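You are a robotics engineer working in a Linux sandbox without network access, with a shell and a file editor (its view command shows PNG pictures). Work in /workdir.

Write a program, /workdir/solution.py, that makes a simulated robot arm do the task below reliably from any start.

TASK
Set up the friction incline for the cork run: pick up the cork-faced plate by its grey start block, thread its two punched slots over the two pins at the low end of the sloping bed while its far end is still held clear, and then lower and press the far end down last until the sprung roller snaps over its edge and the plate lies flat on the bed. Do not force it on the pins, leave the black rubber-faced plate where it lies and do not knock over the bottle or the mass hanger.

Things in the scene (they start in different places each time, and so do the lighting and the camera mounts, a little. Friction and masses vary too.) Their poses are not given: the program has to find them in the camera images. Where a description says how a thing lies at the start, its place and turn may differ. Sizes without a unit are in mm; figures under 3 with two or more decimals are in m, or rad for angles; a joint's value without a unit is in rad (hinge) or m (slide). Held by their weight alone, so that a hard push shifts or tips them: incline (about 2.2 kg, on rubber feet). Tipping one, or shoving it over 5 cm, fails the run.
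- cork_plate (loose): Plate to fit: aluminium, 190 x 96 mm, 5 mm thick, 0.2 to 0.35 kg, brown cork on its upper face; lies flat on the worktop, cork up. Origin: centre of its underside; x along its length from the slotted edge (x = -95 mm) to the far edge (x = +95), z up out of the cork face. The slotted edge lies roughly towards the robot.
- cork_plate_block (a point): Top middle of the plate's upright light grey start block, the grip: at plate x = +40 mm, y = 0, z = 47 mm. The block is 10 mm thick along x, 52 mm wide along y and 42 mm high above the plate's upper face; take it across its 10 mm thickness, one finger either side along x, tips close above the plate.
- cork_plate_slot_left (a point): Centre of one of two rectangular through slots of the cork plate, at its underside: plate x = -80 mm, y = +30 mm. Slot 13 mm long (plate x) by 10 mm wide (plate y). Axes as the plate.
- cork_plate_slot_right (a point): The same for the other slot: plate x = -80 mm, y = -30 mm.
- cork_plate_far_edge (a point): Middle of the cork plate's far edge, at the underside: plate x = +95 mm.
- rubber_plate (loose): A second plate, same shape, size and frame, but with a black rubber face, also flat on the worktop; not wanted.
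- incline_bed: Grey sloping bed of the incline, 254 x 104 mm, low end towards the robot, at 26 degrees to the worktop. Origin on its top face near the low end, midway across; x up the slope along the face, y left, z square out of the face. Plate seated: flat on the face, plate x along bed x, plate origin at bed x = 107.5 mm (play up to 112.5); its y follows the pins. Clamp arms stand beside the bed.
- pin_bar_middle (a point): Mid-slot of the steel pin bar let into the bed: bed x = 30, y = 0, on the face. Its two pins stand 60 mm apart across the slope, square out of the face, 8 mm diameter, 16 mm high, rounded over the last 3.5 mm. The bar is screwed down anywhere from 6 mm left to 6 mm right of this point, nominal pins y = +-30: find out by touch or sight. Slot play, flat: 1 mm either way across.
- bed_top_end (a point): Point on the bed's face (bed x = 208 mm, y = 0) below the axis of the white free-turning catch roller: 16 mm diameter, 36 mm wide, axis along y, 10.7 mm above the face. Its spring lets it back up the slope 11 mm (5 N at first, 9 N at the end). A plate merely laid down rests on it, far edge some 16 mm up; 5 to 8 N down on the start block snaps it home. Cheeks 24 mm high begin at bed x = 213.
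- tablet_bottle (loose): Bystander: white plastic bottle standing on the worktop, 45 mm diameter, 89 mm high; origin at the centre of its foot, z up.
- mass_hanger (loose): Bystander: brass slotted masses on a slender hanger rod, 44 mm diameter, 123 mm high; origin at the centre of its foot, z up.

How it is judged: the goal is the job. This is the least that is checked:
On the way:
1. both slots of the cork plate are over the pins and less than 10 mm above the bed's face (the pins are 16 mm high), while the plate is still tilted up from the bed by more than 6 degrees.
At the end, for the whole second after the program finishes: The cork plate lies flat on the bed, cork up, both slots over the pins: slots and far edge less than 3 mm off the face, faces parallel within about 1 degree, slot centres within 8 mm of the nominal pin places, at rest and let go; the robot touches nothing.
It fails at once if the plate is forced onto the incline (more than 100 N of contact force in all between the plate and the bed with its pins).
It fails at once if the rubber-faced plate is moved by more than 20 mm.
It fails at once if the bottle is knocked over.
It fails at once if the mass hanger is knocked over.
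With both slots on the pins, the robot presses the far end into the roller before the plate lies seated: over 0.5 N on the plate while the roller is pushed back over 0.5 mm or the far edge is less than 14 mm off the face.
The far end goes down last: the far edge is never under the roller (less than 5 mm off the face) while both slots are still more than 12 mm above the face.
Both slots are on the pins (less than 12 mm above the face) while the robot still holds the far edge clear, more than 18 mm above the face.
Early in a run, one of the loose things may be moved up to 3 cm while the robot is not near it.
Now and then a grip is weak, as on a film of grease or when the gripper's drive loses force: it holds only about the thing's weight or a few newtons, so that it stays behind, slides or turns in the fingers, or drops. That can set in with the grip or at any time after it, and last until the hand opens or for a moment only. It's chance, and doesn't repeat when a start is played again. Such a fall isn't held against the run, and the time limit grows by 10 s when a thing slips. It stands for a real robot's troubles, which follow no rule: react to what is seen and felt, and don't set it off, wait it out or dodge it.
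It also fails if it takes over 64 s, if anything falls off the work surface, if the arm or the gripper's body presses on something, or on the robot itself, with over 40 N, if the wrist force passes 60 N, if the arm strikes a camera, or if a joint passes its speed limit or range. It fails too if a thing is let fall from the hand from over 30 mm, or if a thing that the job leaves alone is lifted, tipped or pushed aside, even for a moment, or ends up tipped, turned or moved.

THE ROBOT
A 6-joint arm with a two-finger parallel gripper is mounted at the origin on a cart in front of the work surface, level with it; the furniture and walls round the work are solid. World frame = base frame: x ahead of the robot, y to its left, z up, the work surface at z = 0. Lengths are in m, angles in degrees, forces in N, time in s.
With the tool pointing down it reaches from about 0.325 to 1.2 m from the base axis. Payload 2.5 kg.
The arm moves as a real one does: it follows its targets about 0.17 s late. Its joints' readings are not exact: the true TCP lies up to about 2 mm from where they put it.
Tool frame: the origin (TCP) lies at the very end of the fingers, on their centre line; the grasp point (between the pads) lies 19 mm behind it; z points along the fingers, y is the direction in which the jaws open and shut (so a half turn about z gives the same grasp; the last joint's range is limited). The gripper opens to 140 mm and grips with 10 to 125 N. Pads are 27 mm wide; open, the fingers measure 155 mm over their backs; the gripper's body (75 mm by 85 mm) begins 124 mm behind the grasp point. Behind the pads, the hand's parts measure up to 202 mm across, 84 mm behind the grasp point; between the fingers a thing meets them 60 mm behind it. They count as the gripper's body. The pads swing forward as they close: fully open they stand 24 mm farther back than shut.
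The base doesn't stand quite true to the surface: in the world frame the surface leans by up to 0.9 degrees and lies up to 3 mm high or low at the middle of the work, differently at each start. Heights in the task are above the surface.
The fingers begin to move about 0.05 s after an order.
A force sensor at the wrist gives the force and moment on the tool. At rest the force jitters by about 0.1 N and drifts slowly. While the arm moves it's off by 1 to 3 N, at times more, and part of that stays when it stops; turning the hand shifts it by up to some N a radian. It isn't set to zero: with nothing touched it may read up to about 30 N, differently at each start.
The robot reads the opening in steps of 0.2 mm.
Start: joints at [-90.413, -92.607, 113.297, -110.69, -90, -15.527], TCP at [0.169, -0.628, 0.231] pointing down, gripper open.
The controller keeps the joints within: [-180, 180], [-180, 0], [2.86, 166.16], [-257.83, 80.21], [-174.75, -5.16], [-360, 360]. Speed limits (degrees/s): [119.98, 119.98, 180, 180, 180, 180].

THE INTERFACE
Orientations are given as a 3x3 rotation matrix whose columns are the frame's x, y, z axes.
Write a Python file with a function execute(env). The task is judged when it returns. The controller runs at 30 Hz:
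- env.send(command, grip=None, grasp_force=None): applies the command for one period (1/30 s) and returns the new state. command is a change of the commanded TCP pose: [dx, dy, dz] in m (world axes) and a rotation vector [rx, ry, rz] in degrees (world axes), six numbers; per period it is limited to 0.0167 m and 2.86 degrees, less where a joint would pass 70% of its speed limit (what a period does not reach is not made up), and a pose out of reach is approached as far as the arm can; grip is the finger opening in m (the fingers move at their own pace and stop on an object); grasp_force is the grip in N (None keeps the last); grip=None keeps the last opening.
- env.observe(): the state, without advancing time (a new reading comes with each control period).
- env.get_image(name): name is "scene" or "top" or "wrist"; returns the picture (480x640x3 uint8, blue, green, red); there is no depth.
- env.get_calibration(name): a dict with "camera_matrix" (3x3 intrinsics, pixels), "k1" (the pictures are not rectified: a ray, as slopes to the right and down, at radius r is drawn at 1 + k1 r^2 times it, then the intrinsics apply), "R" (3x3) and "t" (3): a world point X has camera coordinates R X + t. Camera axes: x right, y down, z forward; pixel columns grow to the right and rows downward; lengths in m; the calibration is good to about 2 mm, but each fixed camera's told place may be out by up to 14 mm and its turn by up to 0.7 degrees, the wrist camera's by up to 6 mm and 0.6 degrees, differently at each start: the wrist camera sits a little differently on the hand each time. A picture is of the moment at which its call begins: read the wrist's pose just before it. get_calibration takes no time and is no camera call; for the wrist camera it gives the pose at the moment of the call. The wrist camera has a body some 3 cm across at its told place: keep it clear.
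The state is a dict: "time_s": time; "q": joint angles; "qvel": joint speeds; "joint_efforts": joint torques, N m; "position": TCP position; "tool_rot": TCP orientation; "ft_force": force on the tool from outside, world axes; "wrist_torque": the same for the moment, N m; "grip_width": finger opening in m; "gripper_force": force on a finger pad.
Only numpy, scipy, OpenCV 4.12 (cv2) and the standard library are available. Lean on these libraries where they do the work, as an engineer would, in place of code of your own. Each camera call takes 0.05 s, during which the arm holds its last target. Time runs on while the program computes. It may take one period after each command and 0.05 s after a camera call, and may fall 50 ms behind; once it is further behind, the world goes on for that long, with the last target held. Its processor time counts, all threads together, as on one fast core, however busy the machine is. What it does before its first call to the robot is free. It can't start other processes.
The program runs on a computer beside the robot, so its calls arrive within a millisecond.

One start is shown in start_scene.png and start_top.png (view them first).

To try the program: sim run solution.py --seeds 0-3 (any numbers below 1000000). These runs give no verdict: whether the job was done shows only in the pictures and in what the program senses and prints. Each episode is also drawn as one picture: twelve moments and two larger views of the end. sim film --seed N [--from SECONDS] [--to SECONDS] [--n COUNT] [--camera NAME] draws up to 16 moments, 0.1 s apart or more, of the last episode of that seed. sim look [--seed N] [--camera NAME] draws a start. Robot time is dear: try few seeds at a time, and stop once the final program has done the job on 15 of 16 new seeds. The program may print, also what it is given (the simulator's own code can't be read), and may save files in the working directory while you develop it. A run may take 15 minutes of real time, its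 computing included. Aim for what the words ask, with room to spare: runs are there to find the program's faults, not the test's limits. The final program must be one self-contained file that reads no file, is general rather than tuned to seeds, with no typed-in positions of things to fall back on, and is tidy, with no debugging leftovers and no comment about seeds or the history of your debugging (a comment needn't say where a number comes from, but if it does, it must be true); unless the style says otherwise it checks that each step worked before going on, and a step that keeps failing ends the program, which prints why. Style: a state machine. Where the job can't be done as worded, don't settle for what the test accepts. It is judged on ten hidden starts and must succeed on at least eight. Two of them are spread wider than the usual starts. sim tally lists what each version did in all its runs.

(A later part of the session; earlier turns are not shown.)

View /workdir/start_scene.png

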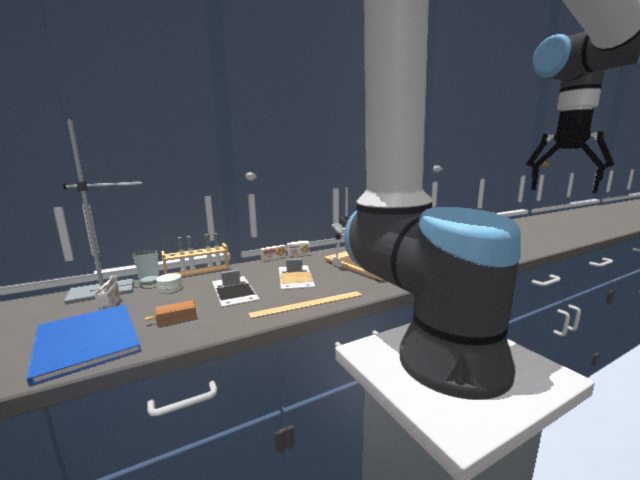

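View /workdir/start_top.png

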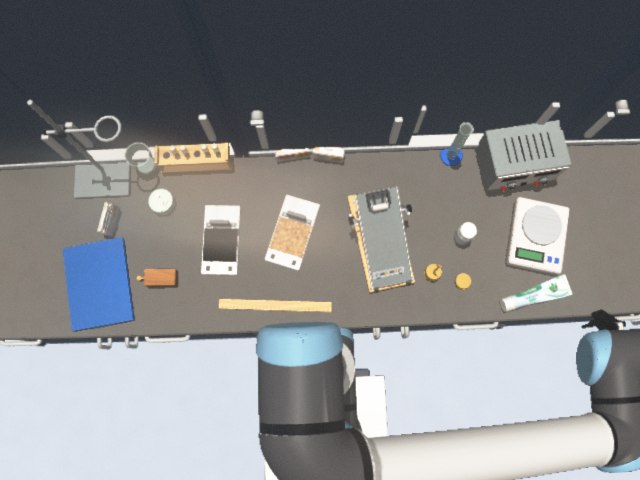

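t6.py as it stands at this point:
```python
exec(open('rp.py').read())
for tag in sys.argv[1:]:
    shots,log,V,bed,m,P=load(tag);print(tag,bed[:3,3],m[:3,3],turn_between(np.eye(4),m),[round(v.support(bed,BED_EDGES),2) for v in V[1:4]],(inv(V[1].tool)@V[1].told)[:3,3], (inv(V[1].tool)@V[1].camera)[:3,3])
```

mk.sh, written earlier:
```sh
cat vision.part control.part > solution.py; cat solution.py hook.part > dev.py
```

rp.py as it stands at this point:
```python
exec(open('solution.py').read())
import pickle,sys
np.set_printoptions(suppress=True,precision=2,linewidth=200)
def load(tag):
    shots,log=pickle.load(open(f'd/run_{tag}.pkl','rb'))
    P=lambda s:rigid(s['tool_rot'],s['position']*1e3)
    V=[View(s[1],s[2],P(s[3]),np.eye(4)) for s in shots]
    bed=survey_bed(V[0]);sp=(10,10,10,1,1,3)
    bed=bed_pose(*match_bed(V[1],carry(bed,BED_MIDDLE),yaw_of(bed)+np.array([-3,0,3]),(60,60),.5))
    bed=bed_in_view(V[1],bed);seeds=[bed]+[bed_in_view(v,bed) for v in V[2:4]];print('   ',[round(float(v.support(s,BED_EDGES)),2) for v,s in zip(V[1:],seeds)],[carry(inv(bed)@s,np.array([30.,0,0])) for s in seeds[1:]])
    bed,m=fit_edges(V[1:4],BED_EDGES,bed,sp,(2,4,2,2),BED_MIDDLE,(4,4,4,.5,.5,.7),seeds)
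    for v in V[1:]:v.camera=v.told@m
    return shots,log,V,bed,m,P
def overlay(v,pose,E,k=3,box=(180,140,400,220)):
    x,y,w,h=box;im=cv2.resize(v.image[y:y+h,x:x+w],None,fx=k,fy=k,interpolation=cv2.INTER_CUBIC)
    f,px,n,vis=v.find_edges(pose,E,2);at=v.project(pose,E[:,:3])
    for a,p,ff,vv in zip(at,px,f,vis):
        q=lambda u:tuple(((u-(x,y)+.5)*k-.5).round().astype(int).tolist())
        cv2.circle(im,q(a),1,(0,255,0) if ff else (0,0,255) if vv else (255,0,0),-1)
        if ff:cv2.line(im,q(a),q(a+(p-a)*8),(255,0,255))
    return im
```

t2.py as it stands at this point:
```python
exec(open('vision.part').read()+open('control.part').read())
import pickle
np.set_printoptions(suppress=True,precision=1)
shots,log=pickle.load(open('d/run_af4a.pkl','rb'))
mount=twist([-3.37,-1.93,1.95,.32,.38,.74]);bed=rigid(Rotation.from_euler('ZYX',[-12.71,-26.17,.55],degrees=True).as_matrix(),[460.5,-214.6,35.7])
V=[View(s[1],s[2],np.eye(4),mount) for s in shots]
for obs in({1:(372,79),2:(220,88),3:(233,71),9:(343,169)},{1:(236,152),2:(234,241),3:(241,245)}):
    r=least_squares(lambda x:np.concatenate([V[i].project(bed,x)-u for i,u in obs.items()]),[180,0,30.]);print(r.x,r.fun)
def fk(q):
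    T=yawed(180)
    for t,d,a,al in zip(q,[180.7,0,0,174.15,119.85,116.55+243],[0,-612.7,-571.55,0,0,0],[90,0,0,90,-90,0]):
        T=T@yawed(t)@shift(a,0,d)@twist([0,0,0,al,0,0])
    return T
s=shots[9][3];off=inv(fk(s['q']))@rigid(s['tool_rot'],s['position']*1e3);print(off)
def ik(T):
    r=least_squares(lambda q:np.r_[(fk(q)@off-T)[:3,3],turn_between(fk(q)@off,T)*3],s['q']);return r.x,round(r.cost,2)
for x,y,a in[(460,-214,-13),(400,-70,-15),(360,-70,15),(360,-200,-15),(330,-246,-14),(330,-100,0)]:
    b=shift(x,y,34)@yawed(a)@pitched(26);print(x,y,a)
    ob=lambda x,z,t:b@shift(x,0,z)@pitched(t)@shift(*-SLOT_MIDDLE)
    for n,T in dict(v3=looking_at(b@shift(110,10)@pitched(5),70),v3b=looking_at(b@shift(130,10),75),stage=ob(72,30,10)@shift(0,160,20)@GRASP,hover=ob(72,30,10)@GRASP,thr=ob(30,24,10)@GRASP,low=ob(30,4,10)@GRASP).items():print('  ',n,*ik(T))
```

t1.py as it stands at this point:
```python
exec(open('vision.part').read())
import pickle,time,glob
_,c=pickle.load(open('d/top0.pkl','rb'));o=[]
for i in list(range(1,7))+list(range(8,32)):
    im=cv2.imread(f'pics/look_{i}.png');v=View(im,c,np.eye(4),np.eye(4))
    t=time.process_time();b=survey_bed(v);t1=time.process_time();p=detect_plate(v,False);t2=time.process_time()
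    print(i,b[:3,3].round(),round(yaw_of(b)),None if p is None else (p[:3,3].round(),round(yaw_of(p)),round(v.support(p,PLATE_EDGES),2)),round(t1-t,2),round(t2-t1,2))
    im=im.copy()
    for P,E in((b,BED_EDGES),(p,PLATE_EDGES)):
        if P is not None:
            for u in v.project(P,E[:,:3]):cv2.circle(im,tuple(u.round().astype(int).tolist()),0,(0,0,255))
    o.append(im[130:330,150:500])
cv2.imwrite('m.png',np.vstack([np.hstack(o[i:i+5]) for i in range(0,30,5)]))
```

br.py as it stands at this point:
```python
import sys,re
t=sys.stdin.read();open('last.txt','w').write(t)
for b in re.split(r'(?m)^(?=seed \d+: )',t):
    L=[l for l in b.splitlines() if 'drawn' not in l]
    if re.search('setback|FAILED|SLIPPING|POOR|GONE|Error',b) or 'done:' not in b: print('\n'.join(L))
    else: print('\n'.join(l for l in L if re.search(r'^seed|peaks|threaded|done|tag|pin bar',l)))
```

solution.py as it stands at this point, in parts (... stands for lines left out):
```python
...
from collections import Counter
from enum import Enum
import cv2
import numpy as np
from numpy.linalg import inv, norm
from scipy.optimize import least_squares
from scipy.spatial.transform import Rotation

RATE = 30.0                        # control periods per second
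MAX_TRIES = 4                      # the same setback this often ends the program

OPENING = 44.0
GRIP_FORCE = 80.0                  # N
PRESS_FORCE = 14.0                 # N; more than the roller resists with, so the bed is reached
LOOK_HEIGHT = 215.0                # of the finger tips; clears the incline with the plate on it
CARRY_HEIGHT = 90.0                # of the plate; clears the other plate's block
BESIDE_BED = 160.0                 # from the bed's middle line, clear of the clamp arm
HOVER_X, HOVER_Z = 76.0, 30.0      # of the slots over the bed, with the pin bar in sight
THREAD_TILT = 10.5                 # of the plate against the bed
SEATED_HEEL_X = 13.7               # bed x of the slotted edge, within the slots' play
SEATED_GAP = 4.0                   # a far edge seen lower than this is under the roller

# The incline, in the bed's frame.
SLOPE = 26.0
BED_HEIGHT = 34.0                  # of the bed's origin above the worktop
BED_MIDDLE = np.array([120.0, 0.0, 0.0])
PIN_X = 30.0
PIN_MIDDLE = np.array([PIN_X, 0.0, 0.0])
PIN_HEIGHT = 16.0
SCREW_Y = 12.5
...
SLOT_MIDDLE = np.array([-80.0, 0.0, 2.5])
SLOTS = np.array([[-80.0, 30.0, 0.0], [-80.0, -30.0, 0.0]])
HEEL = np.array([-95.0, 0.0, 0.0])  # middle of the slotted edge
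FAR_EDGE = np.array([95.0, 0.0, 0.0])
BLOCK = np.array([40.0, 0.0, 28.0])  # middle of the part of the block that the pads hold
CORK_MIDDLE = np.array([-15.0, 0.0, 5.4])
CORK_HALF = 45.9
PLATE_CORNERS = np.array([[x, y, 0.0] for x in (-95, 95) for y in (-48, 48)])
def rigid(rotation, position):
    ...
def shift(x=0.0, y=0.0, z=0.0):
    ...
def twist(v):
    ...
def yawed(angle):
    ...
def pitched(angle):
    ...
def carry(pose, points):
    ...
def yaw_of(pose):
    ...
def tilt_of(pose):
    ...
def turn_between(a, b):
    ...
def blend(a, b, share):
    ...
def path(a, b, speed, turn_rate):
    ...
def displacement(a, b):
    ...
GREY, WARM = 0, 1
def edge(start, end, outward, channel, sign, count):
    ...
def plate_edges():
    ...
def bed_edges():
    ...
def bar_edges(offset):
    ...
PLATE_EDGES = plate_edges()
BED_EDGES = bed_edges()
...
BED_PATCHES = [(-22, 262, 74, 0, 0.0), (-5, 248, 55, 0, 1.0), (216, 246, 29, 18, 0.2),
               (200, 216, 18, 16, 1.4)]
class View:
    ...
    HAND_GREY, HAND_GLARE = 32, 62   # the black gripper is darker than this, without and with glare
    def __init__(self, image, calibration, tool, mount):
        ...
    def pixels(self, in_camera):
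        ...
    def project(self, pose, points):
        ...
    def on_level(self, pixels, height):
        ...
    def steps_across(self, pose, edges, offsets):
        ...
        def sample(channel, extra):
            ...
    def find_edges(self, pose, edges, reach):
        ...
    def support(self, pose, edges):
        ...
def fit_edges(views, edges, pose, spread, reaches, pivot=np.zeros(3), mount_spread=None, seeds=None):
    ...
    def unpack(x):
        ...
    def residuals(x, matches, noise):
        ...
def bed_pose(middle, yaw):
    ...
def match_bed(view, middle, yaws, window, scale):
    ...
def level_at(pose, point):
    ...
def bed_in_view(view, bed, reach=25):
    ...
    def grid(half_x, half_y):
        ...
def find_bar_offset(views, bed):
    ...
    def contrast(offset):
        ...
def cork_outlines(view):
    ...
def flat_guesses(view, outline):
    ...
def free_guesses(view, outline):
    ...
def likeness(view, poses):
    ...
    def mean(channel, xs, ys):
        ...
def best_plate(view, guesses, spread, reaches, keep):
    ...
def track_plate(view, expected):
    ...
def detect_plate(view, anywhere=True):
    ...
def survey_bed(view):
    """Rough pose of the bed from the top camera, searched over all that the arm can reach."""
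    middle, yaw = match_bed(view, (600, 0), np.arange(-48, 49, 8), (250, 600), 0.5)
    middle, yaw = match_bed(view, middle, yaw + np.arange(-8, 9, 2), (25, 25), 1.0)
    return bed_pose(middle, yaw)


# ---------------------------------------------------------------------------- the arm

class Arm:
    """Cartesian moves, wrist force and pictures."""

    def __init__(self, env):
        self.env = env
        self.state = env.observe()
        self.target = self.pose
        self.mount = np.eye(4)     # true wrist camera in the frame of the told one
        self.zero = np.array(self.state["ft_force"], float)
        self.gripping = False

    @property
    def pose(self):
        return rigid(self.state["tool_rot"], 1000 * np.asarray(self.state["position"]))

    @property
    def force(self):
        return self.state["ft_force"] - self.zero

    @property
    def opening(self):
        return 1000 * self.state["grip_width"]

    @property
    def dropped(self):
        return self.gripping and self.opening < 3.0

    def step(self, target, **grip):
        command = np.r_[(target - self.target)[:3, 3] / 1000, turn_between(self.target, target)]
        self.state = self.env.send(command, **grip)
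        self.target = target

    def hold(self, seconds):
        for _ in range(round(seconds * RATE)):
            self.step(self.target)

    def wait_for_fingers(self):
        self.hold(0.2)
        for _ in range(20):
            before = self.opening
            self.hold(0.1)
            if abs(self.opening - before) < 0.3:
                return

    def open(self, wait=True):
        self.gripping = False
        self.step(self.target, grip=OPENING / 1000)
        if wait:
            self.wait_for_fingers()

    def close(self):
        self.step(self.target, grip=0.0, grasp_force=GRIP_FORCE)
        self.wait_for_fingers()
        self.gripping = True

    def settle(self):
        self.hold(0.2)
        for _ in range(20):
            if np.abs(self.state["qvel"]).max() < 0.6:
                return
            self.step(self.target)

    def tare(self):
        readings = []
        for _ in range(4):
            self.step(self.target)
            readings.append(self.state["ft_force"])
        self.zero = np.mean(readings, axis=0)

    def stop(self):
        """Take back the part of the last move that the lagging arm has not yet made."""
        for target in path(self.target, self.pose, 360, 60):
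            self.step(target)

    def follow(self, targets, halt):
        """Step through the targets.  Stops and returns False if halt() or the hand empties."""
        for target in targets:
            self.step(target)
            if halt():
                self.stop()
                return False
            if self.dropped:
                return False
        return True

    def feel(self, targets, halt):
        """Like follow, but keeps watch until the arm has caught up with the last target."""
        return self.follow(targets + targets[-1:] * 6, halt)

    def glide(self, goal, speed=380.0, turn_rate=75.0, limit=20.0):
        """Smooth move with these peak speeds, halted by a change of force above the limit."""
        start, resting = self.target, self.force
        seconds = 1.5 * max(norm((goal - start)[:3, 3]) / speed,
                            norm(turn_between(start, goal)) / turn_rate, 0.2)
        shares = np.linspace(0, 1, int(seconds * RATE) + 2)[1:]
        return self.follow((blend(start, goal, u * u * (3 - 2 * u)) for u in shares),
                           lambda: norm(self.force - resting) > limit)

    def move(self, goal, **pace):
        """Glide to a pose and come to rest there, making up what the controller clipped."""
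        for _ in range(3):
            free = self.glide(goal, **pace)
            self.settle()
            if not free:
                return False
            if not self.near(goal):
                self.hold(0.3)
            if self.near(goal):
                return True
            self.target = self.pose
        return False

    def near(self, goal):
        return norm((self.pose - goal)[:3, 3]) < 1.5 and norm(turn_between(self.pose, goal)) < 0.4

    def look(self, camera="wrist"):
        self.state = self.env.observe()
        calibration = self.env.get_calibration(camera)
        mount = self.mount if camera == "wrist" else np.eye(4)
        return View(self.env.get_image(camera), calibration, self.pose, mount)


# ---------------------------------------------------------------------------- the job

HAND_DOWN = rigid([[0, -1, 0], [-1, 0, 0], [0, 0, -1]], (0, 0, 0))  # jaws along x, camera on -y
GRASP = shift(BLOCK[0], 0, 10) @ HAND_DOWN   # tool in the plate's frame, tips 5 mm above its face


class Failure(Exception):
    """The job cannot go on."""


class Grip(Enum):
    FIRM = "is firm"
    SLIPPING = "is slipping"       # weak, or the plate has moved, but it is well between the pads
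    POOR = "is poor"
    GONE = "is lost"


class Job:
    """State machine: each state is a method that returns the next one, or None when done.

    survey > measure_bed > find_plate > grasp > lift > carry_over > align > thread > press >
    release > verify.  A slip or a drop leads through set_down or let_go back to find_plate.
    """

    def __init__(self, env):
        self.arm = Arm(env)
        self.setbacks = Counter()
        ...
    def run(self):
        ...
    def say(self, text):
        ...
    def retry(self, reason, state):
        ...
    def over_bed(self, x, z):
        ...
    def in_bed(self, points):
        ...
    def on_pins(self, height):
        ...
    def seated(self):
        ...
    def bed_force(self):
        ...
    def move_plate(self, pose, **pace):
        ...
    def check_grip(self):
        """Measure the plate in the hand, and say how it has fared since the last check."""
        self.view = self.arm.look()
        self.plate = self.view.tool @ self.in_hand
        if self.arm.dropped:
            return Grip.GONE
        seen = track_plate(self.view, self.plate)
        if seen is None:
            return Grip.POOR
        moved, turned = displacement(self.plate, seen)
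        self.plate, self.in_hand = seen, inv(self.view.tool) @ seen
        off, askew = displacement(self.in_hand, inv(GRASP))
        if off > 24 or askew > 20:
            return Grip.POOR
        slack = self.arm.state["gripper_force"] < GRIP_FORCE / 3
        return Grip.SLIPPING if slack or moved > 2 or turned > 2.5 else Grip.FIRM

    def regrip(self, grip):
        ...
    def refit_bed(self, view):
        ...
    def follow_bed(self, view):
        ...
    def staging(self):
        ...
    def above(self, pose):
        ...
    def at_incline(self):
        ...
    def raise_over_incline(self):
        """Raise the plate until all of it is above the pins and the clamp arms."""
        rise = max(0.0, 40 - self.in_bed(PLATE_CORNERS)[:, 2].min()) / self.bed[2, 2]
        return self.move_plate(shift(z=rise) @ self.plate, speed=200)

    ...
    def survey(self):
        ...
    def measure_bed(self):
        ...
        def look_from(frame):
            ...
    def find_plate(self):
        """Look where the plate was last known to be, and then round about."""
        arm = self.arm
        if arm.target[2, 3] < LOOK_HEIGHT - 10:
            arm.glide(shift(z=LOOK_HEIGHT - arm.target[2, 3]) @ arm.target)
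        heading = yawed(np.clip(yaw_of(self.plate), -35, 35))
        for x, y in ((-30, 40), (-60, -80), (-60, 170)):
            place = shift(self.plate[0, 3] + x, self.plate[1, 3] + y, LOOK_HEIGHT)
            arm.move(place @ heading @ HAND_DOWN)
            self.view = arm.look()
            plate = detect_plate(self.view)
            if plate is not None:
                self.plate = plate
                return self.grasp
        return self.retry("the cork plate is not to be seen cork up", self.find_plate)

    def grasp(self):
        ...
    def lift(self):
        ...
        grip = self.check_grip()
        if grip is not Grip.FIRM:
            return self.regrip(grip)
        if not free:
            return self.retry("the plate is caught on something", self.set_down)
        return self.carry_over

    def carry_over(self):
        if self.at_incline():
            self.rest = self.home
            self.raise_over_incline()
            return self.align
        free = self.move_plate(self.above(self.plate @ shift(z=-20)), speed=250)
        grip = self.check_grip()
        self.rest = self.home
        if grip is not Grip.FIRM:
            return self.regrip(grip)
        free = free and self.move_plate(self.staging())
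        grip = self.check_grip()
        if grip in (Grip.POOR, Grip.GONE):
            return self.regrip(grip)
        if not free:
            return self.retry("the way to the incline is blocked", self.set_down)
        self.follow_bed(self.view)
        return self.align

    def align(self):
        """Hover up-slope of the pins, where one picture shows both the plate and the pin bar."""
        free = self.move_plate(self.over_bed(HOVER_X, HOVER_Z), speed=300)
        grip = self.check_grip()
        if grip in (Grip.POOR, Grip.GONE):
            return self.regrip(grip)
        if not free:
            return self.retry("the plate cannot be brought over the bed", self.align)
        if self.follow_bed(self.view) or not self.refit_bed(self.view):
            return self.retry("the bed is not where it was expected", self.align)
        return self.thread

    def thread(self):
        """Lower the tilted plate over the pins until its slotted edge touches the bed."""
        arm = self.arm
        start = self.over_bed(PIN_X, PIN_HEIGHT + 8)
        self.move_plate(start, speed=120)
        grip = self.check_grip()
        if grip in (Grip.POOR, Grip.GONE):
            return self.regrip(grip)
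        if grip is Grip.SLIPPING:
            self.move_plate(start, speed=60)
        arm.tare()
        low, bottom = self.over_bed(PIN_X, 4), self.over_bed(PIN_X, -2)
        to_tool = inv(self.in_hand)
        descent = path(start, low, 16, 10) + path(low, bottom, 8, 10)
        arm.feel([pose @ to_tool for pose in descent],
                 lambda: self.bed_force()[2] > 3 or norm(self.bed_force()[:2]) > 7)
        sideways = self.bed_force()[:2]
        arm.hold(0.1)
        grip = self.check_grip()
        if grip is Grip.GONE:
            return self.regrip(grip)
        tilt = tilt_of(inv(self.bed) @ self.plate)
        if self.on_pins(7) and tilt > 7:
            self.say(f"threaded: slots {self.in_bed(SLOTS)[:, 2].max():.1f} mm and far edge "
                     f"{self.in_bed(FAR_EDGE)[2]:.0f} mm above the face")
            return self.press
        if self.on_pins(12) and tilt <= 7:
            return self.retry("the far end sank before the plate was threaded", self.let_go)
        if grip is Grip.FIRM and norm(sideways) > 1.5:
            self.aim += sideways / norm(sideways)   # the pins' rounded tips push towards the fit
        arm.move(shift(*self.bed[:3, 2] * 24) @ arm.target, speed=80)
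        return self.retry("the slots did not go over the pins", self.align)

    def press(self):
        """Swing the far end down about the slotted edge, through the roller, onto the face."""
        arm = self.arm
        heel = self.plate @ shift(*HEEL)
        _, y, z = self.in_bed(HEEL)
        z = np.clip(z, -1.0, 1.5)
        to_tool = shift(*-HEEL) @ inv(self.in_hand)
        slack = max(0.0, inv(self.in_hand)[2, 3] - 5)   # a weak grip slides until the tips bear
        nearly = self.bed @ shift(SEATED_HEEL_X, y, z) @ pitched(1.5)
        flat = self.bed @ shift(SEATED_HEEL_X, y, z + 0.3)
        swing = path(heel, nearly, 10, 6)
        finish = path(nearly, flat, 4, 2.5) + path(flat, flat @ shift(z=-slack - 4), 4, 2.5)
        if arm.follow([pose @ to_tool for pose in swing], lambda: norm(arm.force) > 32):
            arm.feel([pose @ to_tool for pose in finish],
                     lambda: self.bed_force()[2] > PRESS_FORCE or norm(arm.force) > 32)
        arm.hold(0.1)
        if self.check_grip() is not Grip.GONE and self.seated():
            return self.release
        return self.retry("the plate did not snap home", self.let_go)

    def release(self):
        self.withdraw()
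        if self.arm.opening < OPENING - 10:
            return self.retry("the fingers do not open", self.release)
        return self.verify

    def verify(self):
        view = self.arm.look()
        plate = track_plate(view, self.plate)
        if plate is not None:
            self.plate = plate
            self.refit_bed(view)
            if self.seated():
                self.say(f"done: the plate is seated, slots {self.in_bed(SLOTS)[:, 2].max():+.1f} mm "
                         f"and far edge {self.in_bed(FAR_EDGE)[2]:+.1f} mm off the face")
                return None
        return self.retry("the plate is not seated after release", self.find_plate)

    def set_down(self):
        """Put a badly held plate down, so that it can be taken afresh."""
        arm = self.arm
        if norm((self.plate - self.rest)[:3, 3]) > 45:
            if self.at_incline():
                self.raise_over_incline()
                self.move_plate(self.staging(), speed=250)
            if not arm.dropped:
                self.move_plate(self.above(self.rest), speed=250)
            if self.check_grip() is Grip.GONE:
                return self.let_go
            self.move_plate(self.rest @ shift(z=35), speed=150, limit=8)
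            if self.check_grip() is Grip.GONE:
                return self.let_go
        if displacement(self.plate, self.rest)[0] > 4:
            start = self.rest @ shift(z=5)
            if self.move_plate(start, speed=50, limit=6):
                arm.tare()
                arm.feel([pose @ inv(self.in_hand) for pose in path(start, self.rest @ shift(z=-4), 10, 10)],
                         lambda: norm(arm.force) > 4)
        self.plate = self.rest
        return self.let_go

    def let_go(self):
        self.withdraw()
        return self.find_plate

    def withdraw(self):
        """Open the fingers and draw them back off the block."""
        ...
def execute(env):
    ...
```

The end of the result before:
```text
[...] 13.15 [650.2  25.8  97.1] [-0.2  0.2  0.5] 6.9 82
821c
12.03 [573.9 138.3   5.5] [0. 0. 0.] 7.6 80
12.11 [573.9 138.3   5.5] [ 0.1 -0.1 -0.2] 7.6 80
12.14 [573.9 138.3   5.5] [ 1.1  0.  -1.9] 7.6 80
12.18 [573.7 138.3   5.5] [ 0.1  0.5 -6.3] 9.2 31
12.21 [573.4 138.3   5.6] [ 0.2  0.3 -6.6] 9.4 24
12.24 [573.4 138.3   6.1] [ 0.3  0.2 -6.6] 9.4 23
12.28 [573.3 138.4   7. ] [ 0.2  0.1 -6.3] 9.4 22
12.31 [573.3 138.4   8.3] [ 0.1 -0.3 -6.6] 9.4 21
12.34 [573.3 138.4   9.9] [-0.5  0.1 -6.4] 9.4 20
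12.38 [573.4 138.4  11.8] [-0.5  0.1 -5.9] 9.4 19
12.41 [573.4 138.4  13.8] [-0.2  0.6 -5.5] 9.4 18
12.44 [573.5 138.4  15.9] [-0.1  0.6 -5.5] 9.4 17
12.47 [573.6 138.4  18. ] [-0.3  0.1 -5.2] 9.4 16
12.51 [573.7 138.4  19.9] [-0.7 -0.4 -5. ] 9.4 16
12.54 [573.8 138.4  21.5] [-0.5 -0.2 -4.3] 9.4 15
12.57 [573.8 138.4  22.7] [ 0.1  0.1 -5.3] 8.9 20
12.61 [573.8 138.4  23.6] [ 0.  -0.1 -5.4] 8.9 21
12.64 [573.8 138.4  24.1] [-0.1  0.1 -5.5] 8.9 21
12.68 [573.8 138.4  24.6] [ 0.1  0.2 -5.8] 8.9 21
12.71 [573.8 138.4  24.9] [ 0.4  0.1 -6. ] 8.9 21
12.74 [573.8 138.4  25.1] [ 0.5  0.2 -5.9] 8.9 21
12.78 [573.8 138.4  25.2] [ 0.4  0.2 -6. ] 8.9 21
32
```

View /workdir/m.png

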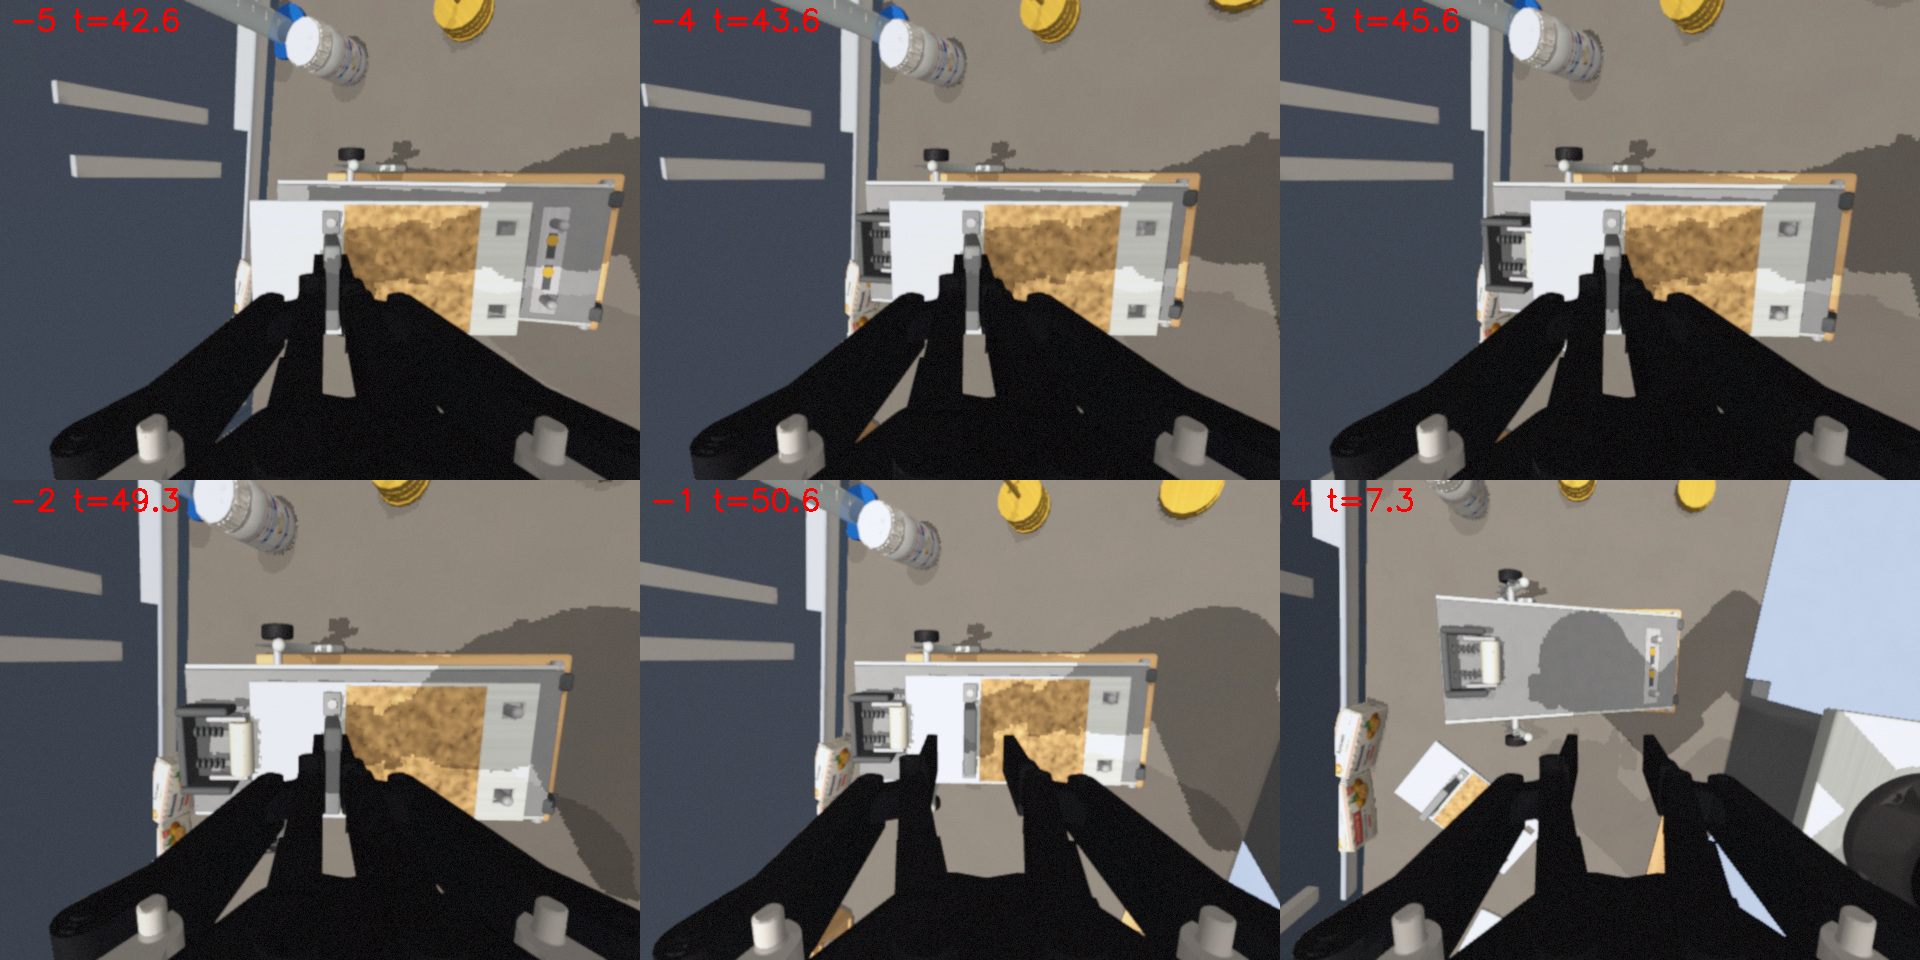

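```bash
cd /workdir; python3 - <<'E'
r=open('rp.py').read()
a=r.index("    bed=bed_pose(*match_bed");b=r.index("    for v in V[1:]:v.camera")
r=r[:a]+'''    bed=bed_in_view(V[1],bed_pose(*match_bed(V[1],carry(bed,BED_MIDDLE),yaw_of(bed)+np.array([-3,0,3]),(70,70),.5)))
    seeds=[bed]+[bed_in_view(v,bed) for v in V[2:5]];print('   ',[round(float(v.support(s,BED_EDGES)),2) for v,s in zip(V[1:],seeds)],[carry(inv(bed)@s,PIN_MIDDLE) for s in seeds[1:]],[turn_between(bed,s) for s in seeds[1:]])
    bed,m=fit_edges(V[1:5],BED_EDGES,bed,sp,(2,4,2),BED_MIDDLE,(4,4,4,.5,.5,.7),seeds)
'''+r[b:]
open('rp.py','w').write(r)
E
cat > t6.py <<'E'
exec(open('rp.py').read())
for tag in sys.argv[1:]:
    shots,log,V,bed,m,P=load(tag);print(tag,bed[:3,3],Rotation.from_matrix(bed[:3,:3]).as_euler('ZYX',degrees=True),m[:3,3],turn_between(np.eye(4),m),[round(float(v.support(bed,BED_EDGES)),2) for v in V[1:5]])
    bar=find_bar_offset(V[1:5],bed)
    for v in V[-2:]:
        p=track_plate(v,bed@shift(108.5,bar));r=inv(bed)@p;print('      plate',r[:3,3],turn_between(np.eye(4),r))
    for v in (V[-5],V[-1]):
        b=fit_edges([v],BED_EDGES,bed,(3,3,3,1,1,1),(6,3,2))[0];r=inv(bed)@b;print('      bed',r[:3,3],turn_between(np.eye(4),r))
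E
python3 t6.py ad83 1775 3fb3 821c 94da
```

```text
    [0.98, 0.99, 0.99, 0.99] [array([28.45, -0.95,  1.22]), array([29.78, -0.93,  0.9 ]), array([29.9 ,  0.04, -0.  ])] [array([-0.31,  0.  ,  0.05]), array([-0.04,  0.  ,  0.21]), array([-0.04, -0.01, -0.01])]
ad83 [ 382.94 -189.14   35.18] [  6.8  -26.11  -0.19] [ 2.23 -0.17  1.79] [ 0.34 -0.36  0.3 ] [0.98, 0.99, 0.99, 0.99]
      plate [109.12   4.28  -0.2 ] [-0.11  0.33 -0.39]
      plate [108.58   4.43  -0.76] [ 0.08  0.41 -0.31]
      bed [1.11 0.56 0.01] [ 0.04  0.13 -0.36]
      bed [ 1.06  0.17 -0.4 ] [ 1.02 -0.1  -0.36]
    [0.98, 0.99, 0.97, 0.98] [array([28.43, -0.06,  1.42]), array([29.88, -1.63,  1.43]), array([30.06, -0.03,  0.07])] [array([0.07, 0.26, 0.17]), array([-0.28,  0.45,  0.24]), array([0.06, 0.02, 0.03])]
1775 [ 431.1  -134.02   34.32] [ -7.44 -26.51   1.02] [1.72 1.12 2.02] [ 0.48 -0.19  0.58] [0.97, 1.0, 0.97, 0.98]
      plate [108.23  -2.65   0.18] [-0.2  -0.   -0.07]
      plate [107.69  -2.47  -0.2 ] [-0.39 -0.   -0.03]
      bed [-0.05 -0.19  0.16] [0.05 0.14 0.  ]
      bed [ 0.3  -0.32 -0.04] [-0.12  0.    0.02]
    [0.99, 0.96, 1.0, 0.99] [array([32.63, -1.87, -1.27]), array([28.71,  0.14, -0.43]), array([30.05,  0.1 ,  0.06])] [array([ 0.13, -0.26, -0.03]), array([-0.26, -0.05, -0.24]), array([ 0.01,  0.04, -0.06])]
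3fb3 [ 460.47 -197.84   35.51] [  6.73 -25.73  -0.11] [-2.25 -0.66  2.89] [-0.22 -0.24  0.45] [0.99, 0.96, 1.0, 0.99]
      plate [108.1    2.81   0.07] [ 0.21  0.13 -0.08]
      plate [107.53   2.94  -0.41] [ 0.02  0.21 -0.03]
      bed [0.23 0.07 0.25] [0.11 0.19 0.05]
      bed [ 0.08  0.   -0.12] [-0.86 -0.02  0.01]
    [0.95, 0.93, 0.97, 0.95] [array([28.43, -6.2 ,  1.67]), array([30.91, -0.92, -1.12]), array([29.95, -0.  ,  0.04])] [array([-0.24, -0.14,  0.13]), array([-0.15,  0.12,  0.1 ]), array([ 0.21, -0.09,  0.1 ])]
821c [ 336.39 -257.89   32.85] [-12.15 -26.54   0.16] [-1.24 -2.74 -1.97] [ 0.26 -0.5   0.34] [0.95, 0.94, 0.97, 0.95]
      plate [107.43  -3.62  -4.02] [0.01 2.03 0.14]
      plate [107.45  -4.    -1.11] [-0.62  0.36  0.15]
      bed [0.49 0.01 0.34] [-0.07 -0.14  0.04]
      bed [0.9  3.68 0.46] [-2.42  0.62 -0.9 ]
    [0.99, 1.0, 0.99, 0.99] [array([30.72,  1.74,  0.15]), array([27.87, -0.7 ,  1.12]), array([29.99, -0.03,  0.08])] [array([0.29, 0.25, 0.03]), array([ 0.5 , -0.02,  0.41]), array([ 0.24, -0.04,  0.12])]
94da [ 403.57 -139.25   36.21] [ -8.2  -26.87  -0.03] [-0.85  1.95  5.04] [0.23 0.24 0.29] [0.99, 1.0, 0.99, 0.99]
      plate [108.12  -1.99   0.03] [-0.21  0.09 -0.23]
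      plate [107.46  -1.76  -0.82] [-0.13  0.34 -0.01]
      bed [ 0.14 -0.02  0.16] [-0.17 -0.02 -0.02]
      bed [ 0.17 -0.27 -0.16] [-0.04 -0.05 -0.01]
```

```bash
cd /workdir; cat > t9.py <<'E'
exec(open('rp.py').read())
shots,log,V,bed,m,P=load('ad83');bar=find_bar_offset(V[1:5],bed)
p=track_plate(V[-4],bed@shift(30,bar,26.5)@pitched(10.5)@shift(*-SLOT_MIDDLE));ih=inv(V[-4].tool)@p
for v in V[-5:-1]:
    p=track_plate(v,v.tool@ih);d=GRASP@inv(v.tool)@p;print(d[:3,3],turn_between(np.eye(4),d),carry(inv(bed)@p,np.array([HEEL,FAR_EDGE])).ravel(),v.support(p,PLATE_EDGES))
E=np.vstack([BED_EDGES,bar_edges(bar)])
b=fit_edges([V[-5]],E,bed,(1.5,1.5,.7,.1,.1,.3),(4,2),PIN_MIDDLE)[0];r=inv(bed)@b;print(r[:3,3],turn_between(np.eye(4),r))
for s in [s for s in log if 45.5<s['time_s']<49.4][::4]:print(round(s['time_s'],2),carry(inv(bed)@P(s)@ih,np.array([HEEL,FAR_EDGE]))[:,2],(s['ft_force']-shots[-4][3]['ft_force'])@bed[:3,:3],s['grip_width'],s['gripper_force'])
E
python3 t9.py; grep -c . last.txt
```

```text
    [0.98, 0.99, 0.99, 0.99] [array([28.45, -0.95,  1.22]), array([29.78, -0.93,  0.9 ]), array([29.9 ,  0.04, -0.  ])] [array([-0.31,  0.  ,  0.05]), array([-0.04,  0.  ,  0.21]), array([-0.04, -0.01, -0.01])]
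[ 0.62  0.84 -0.92] [ 0.02 -0.06 -0.61] [ 61.31   5.13  26.72 248.12   5.04  61.36] 0.9921875
[ 0.6   0.84 -0.75] [-0.02 -0.19 -0.62] [ 16.76   5.18  21.16 203.51   3.79  56.07] 1.0
[-0.01  0.83 -0.27] [ 0.    0.83 -0.63] [ 15.73   4.9    0.6  203.14   3.51  31.85] 0.9606299212598425
[-0.96  1.54  1.08] [ 0.21  2.68 -0.55] [ 13.47   5.16  -0.23 203.36   4.07  -6.66] 0.9212598425196851
[1.14 0.68 0.07] [ 0.01  0.02 -0.4 ]
45.51 [-1.3  33.26] [0.8  0.16 4.39] 0.007786 74.98102229330982
45.69 [-1.23 33.29] [ 0.42 -0.03  3.23] 0.007786 75.06285046327775
45.83 [-1.3  32.46] [0.81 0.44 4.34] 0.007786 74.96928307693452
45.96 [-1.4  30.28] [ 1.14 -0.01  4.62] 0.007786 74.94646756276325
46.09 [-1.43 27.76] [0.91 0.65 4.15] 0.007786 74.94430140975055
46.23 [-1.44 25.16] [ 1.27 -0.03  3.47] 0.007786 74.99931650278768
46.36 [-1.48 22.48] [ 0.96 -0.02  3.84] 0.007786 75.04125313501734
46.49 [-1.48 19.87] [0.79 0.2  3.36] 0.007786 75.0464398227632
46.62 [-1.47 17.21] [-4.55  1.57 11.4 ] 0.007786 76.07131761018536
46.76 [-1.5  14.43] [-4.64  0.2   6.44] 0.007786 75.34046978975312
46.89 [-1.63 11.59] [-5.55 -0.39  3.25] 0.007786 74.88109724479727
47.02 [-1.7   8.86] [-5.29 -1.2   2.56] 0.007786 74.75302715011395
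47.16 [-1.7   6.67] [-5.05 -1.49  1.92] 0.007786 74.77591859099078
47.29 [-1.7   5.27] [-5.56 -1.73  0.6 ] 0.007786 74.61881616434539
47.42 [-1.65  4.2 ] [-5.42 -1.59 -0.48] 0.007786 74.22160277961666
47.56 [-1.63  3.15] [-4.41 -0.46 -0.75] 0.007786 72.6108058059738
47.69 [-1.55  2.25] [-2.75  0.39  1.58] 0.007557 72.30400267254254
47.83 [-1.57  1.72] [-5.33  2.25 11.66] 0.007786 73.95766227401879
47.96 [-1.9   1.23] [-6.02  1.09 12.1 ] 0.007786 75.2083331043832
48.09 [-2.4  0.7] [-6.42  0.38 12.37] 0.007786 76.38643485100381
48.23 [-2.9   0.21] [-6.25  0.46 12.57] 0.007786 77.53118645378834
48.36 [-3.42 -0.32] [-6.28  0.08 12.74] 0.007786 78.76079255283116
48.49 [-3.92 -0.81] [-6.15  0.1  12.85] 0.007786 79.4386309795334
48.62 [-4.48 -1.38] [-5.96 -0.05 12.12] 0.007786 75.18706561130841
48.76 [-5.02 -1.91] [-5.78  0.03 12.12] 0.008015 75.16092539748769
48.89 [-5.53 -2.42] [-6.05 -0.07 12.12] 0.008015 75.16009358617794
49.02 [-6.08 -2.97] [-5.7  -0.39 12.02] 0.008015 75.15874081693039
49.16 [-6.63 -3.52] [-5.77 -0.07 11.99] 0.008015 75.16153894823681
49.29 [-6.87 -3.79] [-5.8   2.62 18.15] 0.008244 75.43485634610988
225
```

```bash
cd /workdir; python3 - <<'E'
c=open('control.part').read()
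def rep(a,b,n=1):
    global c
    assert c.count(a)>=1,a
    c=c.replace(a,b)
rep('''        self.gripping = False

    @property
    def pose''','''        self.held_opening = None   # finger opening when the held plate was last measured

    @property
    def pose''')
rep('''    @property
    def dropped(self):
        return self.gripping and self.opening < 3.0
''','''    @property
    def dropped(self):
        return self.held_opening is not None and self.opening < 3.0

    @property
    def weak(self):
        return self.state["gripper_force"] < GRIP_FORCE * 0.6

    def slipping(self):
        """The opening changes when the pad force fades or the block slides along the pads."""
        return self.held_opening is not None and abs(self.opening - self.held_opening) > 0.55
''')
rep('''        self.gripping = False
        self.step(self.target, grip=OP''','''        self.held_opening = None
        self.step(self.target, grip=OP''')
rep('''        self.gripping = True
''','''        self.held_opening = self.opening
''')
rep('''    def settle(self):
        self.hold(0.2)
''','''    def settle(self):
''')
a=c.index('    def follow(self');b=c.index('    def near(')
c=c[:a]+'''    def follow(self, targets, blocked, heed_slip=False):
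        """Step through the targets and wait out the arm's lag.  Returns whether it got through.

        The arm backs off at once if blocked(), and coasts to a halt if the plate is lost or slips.
        """
        complete = True
        for target in targets:
            self.step(target)
            if blocked():
                break
            if self.dropped or (heed_slip and self.slipping()):
                complete = False
                break
        for _ in range(LAG_PERIODS):
            if blocked():
                self.stop()
                self.hold(0.1)
                return False
            self.step(self.target)
        return complete

    def move(self, goal, speed=380.0, turn_rate=75.0, limit=15.0, heed_slip=True):
        """Move smoothly with these peak speeds and come to rest.  Returns whether it arrived.

        A change of force above the limit halts it.  What the controller clipped is made up.
        """
        for _ in range(3):
            start, resting = self.target, self.force
            seconds = 1.5 * max(norm((goal - start)[:3, 3]) / speed,
                                norm(turn_between(start, goal)) / turn_rate, 0.2)
            shares = np.linspace(0, 1, int(seconds * RATE) + 2)[1:]
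            free = self.follow((blend(start, goal, u * u * (3 - 2 * u)) for u in shares),
                               lambda: norm(self.force - resting) > limit, heed_slip)
            self.settle()
            if not free:
                return False
            if not self.near(goal):
                self.hold(0.3)
            if self.near(goal):
                return True
            self.target = self.pose
        return False

'''+c[b:]
rep('arm.glide(','arm.move(')
rep('''        seen = track_plate(self.view, self.plate)
        if seen is None:''','''        felt = self.arm.weak or self.arm.slipping()
        self.arm.held_opening = self.arm.opening
        seen = track_plate(self.view, self.plate)
        if seen is None:''')
rep('''        slack = self.arm.state["gripper_force"] < GRIP_FORCE / 3
        return Grip.SLIPPING if slack or''','''        return Grip.SLIPPING if felt or''')
a=c.index('    def carry_over');b=c.index('    def release')
c=c[:a]+'''    def carry_over(self):
        """Bring the plate beside the incline, or just up if it was picked off the incline."""
        if self.at_incline():
            free = self.raise_over_incline()
        else:
            free = self.move_plate(self.above(self.rest), speed=250)
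            if free and self.check_grip() is Grip.FIRM:
                self.rest = self.home
                free = self.move_plate(self.staging())
            else:
                free = False
        self.rest = self.home
        grip = self.check_grip()
        if grip is not Grip.FIRM:
            return self.regrip(grip)
        if not free:
            return self.retry("the plate could not be carried to the incline", self.set_down)
        self.follow_bed(self.view)
        return self.align

    def align(self):
        """Hover up-slope of the pins, where one picture shows both the plate and the pin bar."""
        free = self.move_plate(self.over_bed(HOVER_X, HOVER_Z), speed=200, limit=8)
        grip = self.check_grip()
        if grip in (Grip.POOR, Grip.GONE):
            return self.regrip(grip)
        if not free:
            self.raise_over_incline()
            return self.retry("the plate did not get to hover over the bed", self.align)
        if self.follow_bed(self.view) or not self.refit_bed(self.view):
            return self.retry("the bed is not where it was expected", self.align)
        return self.approach

    def approach(self):
        """Bring the slots just above the tips of the pins."""
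        free = self.move_plate(self.over_bed(PIN_X, PIN_HEIGHT + 8), speed=70, limit=6)
        grip = self.check_grip()
        if grip in (Grip.POOR, Grip.GONE):
            return self.regrip(grip)
        if not free or displacement(self.plate, self.over_bed(PIN_X, PIN_HEIGHT + 8))[0] > 2:
            if self.in_bed(SLOTS)[:, 2].min() < PIN_HEIGHT + 4:
                self.back_off()
            return self.retry("the slots did not get above the pins", self.approach)
        return self.thread

    def thread(self):
        """Lower the tilted plate over the pins until its slotted edge touches the bed."""
        arm = self.arm
        arm.tare()
        to_tool = inv(self.in_hand)
        stages = [arm.target @ self.in_hand] + [self.over_bed(PIN_X, z) for z in (20, 4, -2)]
        descent = path(*stages[:2], 16, 8) + path(*stages[1:3], 16, 8) + path(*stages[2:], 8, 8)
        arm.follow([pose @ to_tool for pose in descent],
                   lambda: self.bed_force()[2] > 3 or norm(self.bed_force()[:2]) > 6, heed_slip=True)
        sideways = self.bed_force()[:2]
        grip = self.check_grip()
        if grip is Grip.GONE:
            return self.regrip(grip)
        if self.on_pins(7) and tilt_of(inv(self.bed) @ self.plate) > 7.5:
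            self.say(f"threaded: slots {self.in_bed(SLOTS)[:, 2].max():.1f} mm and far edge "
                     f"{self.in_bed(FAR_EDGE)[2]:.0f} mm above the face")
            return self.press
        if self.on_pins(12) and self.in_bed(FAR_EDGE)[2] < 24:
            return self.retry("the far end sank before the plate was threaded", self.let_go)
        if grip is Grip.FIRM and norm(sideways) > 1.5:
            self.aim += sideways / norm(sideways)   # the pins' rounded tips push towards the fit
        self.back_off()
        return self.retry("the slots did not go over the pins", self.approach)

    def press(self):
        """Swing the far end down about the slotted edge, through the roller, onto the face.

        The slots are drawn down against the pins first.  The pins then take the roller's thrust,
        which would otherwise help to tip the incline over its far feet.
        """
        arm = self.arm
        _, y, z = self.in_bed(HEEL)
        z = np.clip(z, -1.0, 1.0)

        def heel_down(tilt, lower=0.0):
            x = SEATED_HEEL_X + 7 * np.sin(np.radians(tilt))   # a tilted slot has less play
            return self.bed @ shift(x, y, z - lower) @ pitched(tilt)

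        def bottomed():
            flat = tilt_of(inv(self.bed) @ arm.pose @ self.in_hand) < 2.0
            return norm(arm.force) > JAM_FORCE or (flat and self.bed_force()[2] > PRESS_FORCE)

        stages = [self.plate @ shift(*HEEL), heel_down(1.5), heel_down(0), heel_down(0, lower=4)]
        if tilt_of(inv(self.bed) @ self.plate) > 7:
            stages.insert(1, heel_down(6.5))
        paces = [(8, 6), (6, 4), (4, 1.8), (3, 1.8)][1 - len(stages):]
        swing = [pose for a, b, pace in zip(stages, stages[1:], paces) for pose in path(a, b, *pace)]
        to_tool = shift(*-HEEL) @ inv(self.in_hand)
        arm.follow([pose @ to_tool for pose in swing], bottomed)
        grip = self.check_grip()
        if grip is not Grip.GONE and self.seated():
            return self.release
        if grip is not Grip.GONE and self.on_pins(12):
            return self.retry("the plate did not snap home", self.press)
        return self.retry("the plate came off the pins", self.let_go)

'''+c[b:]
rep('''        return self.move_plate(shift(z=rise) @ self.plate, speed=200)
''','''        return self.move_plate(shift(z=rise) @ self.plate, speed=150)

    def back_off(self):
        """Draw the plate off the pins, square to the bed."""
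        rise = max(0.0, PIN_HEIGHT + 8 - self.in_bed(SLOTS)[:, 2].min())
        self.move_plate(shift(*self.bed[:3, 2] * rise) @ self.plate, speed=60)
''')
a=c.index('    def set_down');b=c.index('    def let_go')
c=c[:a]+'''    def set_down(self):
        """Take a badly held plate back, a leg at a time, so that it can be gripped afresh."""
        arm = self.arm
        if norm((self.plate - self.rest)[:2, 3]) > 45:
            if not self.at_incline():
                free = self.move_plate(self.above(self.rest), speed=300)
            else:
                free = self.raise_over_incline() and self.move_plate(self.staging(), speed=200)
        elif (self.plate - self.rest)[2, 3] > 40:
            free = self.move_plate(self.rest @ shift(z=30), speed=130, limit=6)
        else:
            start = self.rest @ shift(z=5)
            if displacement(self.plate, self.rest)[0] > 4 and self.move_plate(start, speed=50, limit=5):
                arm.tare()
                descent = path(start, self.rest @ shift(z=-4), 10, 10)
                arm.follow([pose @ inv(self.in_hand) for pose in descent], lambda: norm(arm.force) > 4)
            return self.let_go
        if self.check_grip() is Grip.GONE:
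            return self.let_go
        return self.set_down if free else self.retry("the plate was hindered on its way back", self.set_down)

'''+c[b:]
rep("carry_over > align > thread > press >\n    release","carry_over > align > approach > thread >\n    press > release")
open('control.part','w').write(c)
v=open('vision.part').read()
v=v.replace("PRESS_FORCE = 14.0                 # N; more than the roller resists with, so the bed is reached","PRESS_FORCE = 7.0                  # N on the flat plate; about 12 N begins to rock the incline\nJAM_FORCE = 20.0                   # N")
v=v.replace("SEATED_HEEL_X = 13.7               # bed x of the slotted edge, within the slots' play","SEATED_HEEL_X = 12.5               # bed x of the slotted edge when the slots bear on the pins")
v=v.replace("MAX_TRIES = 4","LAG_PERIODS = 6                    # by which the arm trails its target\nMAX_TRIES = 4")
open('vision.part','w').write(v)
E
sed -i "s/slot {self.in_bed(SLOTS.mean(0)).round(1)}/slot {self.in_bed(SLOTS.mean(0)).round(1)} far {self.in_bed(FAR_EDGE)[2]:.1f}/" hook.part
cat >> hook.part <<'E'
_pr = Job.press
def press(self):
    e = self.arm.env; n = len(e.log); ih = self.in_hand; r = _pr(self)
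    F = np.array([(s['ft_force'] - self.arm.zero) @ self.bed[:3, :3] for s in e.log[n:]])
    z = [carry(inv(self.bed) @ rigid(s['tool_rot'], s['position'] * 1e3) @ ih, FAR_EDGE)[2] for s in e.log[n:]]
    print('         pressed: Fmin', F.min(0).round(1), 'Fmax', F.max(0).round(1), 'min far z', round(min(z), 1), 'seen far', round(self.in_bed(FAR_EDGE)[2], 1))
    if VERBOSE:
        for f, a in list(zip(F, z))[::3]: print('            ', round(a, 1), f.round(1))
    return r
Job.press = press
VERBOSE = 0
E
sed -i 's/threaded|done/threaded|pressed|done/' br.py; sh mk.sh; cp dev.py dv.py; echo VERBOSE=1 >> dv.py; sim run dv.py --seeds 11
```

```text
seed 11: ran (25.98 s, 0.45 s of it while the program computed)
  peaks (forces smoothed over 0.04 s; joint_speed as a share of its limit): {'wrist_N': 10.94, 'joint_speed': 0.56}
  printed:
      0.0 s  survey
      0.1 s  measure_bed
      7.2 s  the pin bar is -4.2 mm off the middle
      7.2 s  find_plate
      9.2 s  grasp
             11.9 FIRM [ 0.5  0.2 -0.6] [ 0.   0.4 -0.4] sup 0.98 w 7.6 gf 80 slot [ 11.1 414.8 -49.3] far -125.8 F [ 1.8 -0.3  3.7]
     11.9 s  lift
             12.7 FIRM [ 0.7  0.3 -0.8] [-0.   0.2 -0.4] sup 0.98 w 7.6 gf 79 slot [ 19.6 414.9 -32.3] far -108.1 F [-1.4 -0.1 -2.2]
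     12.7 s  carry_over
             13.6 FIRM [ 0.6  0.3 -0.8] [-0.2  0.2 -0.4] sup 0.98 w 7.6 gf 79 slot [ 50.4 414.   31. ] far -44.4 F [-1.2 -0.1 -2. ]
             15.2 FIRM [ 0.4  0.4 -1.1] [-0.1  0.3 -0.4] sup 0.97 w 7.6 gf 79 slot [ 72.2 156.2  49.3] far 80.7 F [-2.3  0.1 -2.2]
             bed seen [-0.3  0.2  0.1] 0.95 0.99
     15.2 s  align
             16.8 FIRM [ 0.6  0.4 -0.7] [-0.2  0.1 -0.4] sup 0.97 w 7.6 gf 79 slot [76.2 -3.7 30.1] far 62.5 F [-2.4 -0.1 -2.2]
             bed seen [0.4 0.1 0.1] 0.81 0.81
     16.8 s  approach
             18.1 FIRM [ 0.5  0.4 -0.6] [-0.2  0.  -0.4] sup 0.94 w 7.6 gf 79 slot [30.3 -4.  23.9] far 55.9 F [-2.1 -0.2 -2.2]
     18.1 s  thread
             20.2 FIRM [ 0.   0.4 -0.4] [-0.5  0.9 -0.5] sup 0.90 w 7.6 gf 80 slot [29.6 -4.1  2.8] far 32.0 F [0.8 0.3 4.4]
     20.2 s  threaded: slots 2.9 mm and far edge 32 mm above the face
     20.2 s  press
             23.3 FIRM [-0.3  0.5 -1.4] [-0.6  1.6 -0.4] sup 0.86 w 7.6 gf 80 slot [26.9 -4.2 -0. ] far -2.3 F [-1.5  2.3 10.9]
             pressed: Fmin [-4.6 -1.7 -0.1] Fmax [ 1.6  3.  13.4] min far z -0.1 seen far -2.3
                 32.2 [0.4 0.1 3.7]
                 31.8 [1.  0.1 4.5]
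                 30.4 [0.8 0.4 4.8]
                 28.7 [0.8 0.3 4.6]
                 26.9 [0.8 0.1 4.6]
                 24.9 [0.8 0.2 4.9]
                 23.1 [ 0.7 -0.1  5. ]
                 21.5 [0.7 0.1 5.1]
                 20.1 [ 0.9 -0.2  5. ]
                 18.8 [ 1.4 -0.1  4.9]
                 17.5 [1.6 0.3 4.8]
                 16.1 [ 0.9 -0.1  4.5]
                 14.8 [-4.1  0.3  9.6]
                 13.4 [-4.3 -0.4  7.8]
                 12.0 [-4.5 -0.6  6.5]
                 10.7 [-4.2 -1.   5.1]
                 9.4 [-3.5 -0.7  4.6]
                 8.0 [-3.4 -0.8  4.6]
                 6.7 [-3.1 -1.   4.4]
                 5.6 [-2.8 -1.   4.4]
                 4.7 [-2.8 -1.   3.7]
                 4.1 [-2.8 -1.2  3.2]
                 3.5 [-2.3 -1.1  2.6]
                 2.9 [-1.8 -1.4  2.2]
                 2.3 [-1.8 -1.5  1.6]
                 1.8 [-1.4 -1.6  1. ]
                 1.1 [-1.1 -1.6  0.4]
                 0.6 [-0.6 -1.5 -0.1]
                 0.2 [-1.1 -0.7  3.3]
                 -0.1 [-2.9  2.5 11.7]
                 -0.1 [-1.5  2.3 10.9]
     23.3 s  release
     24.6 s  verify
     24.6 s  done: the plate is seated, slots +0.0 mm and far edge -1.9 mm off the face
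    tag 821c max q3 154.4 end 24.6333
seed 11 drawn, picture: /workdir/pics/film_23_11.png
1 run
```

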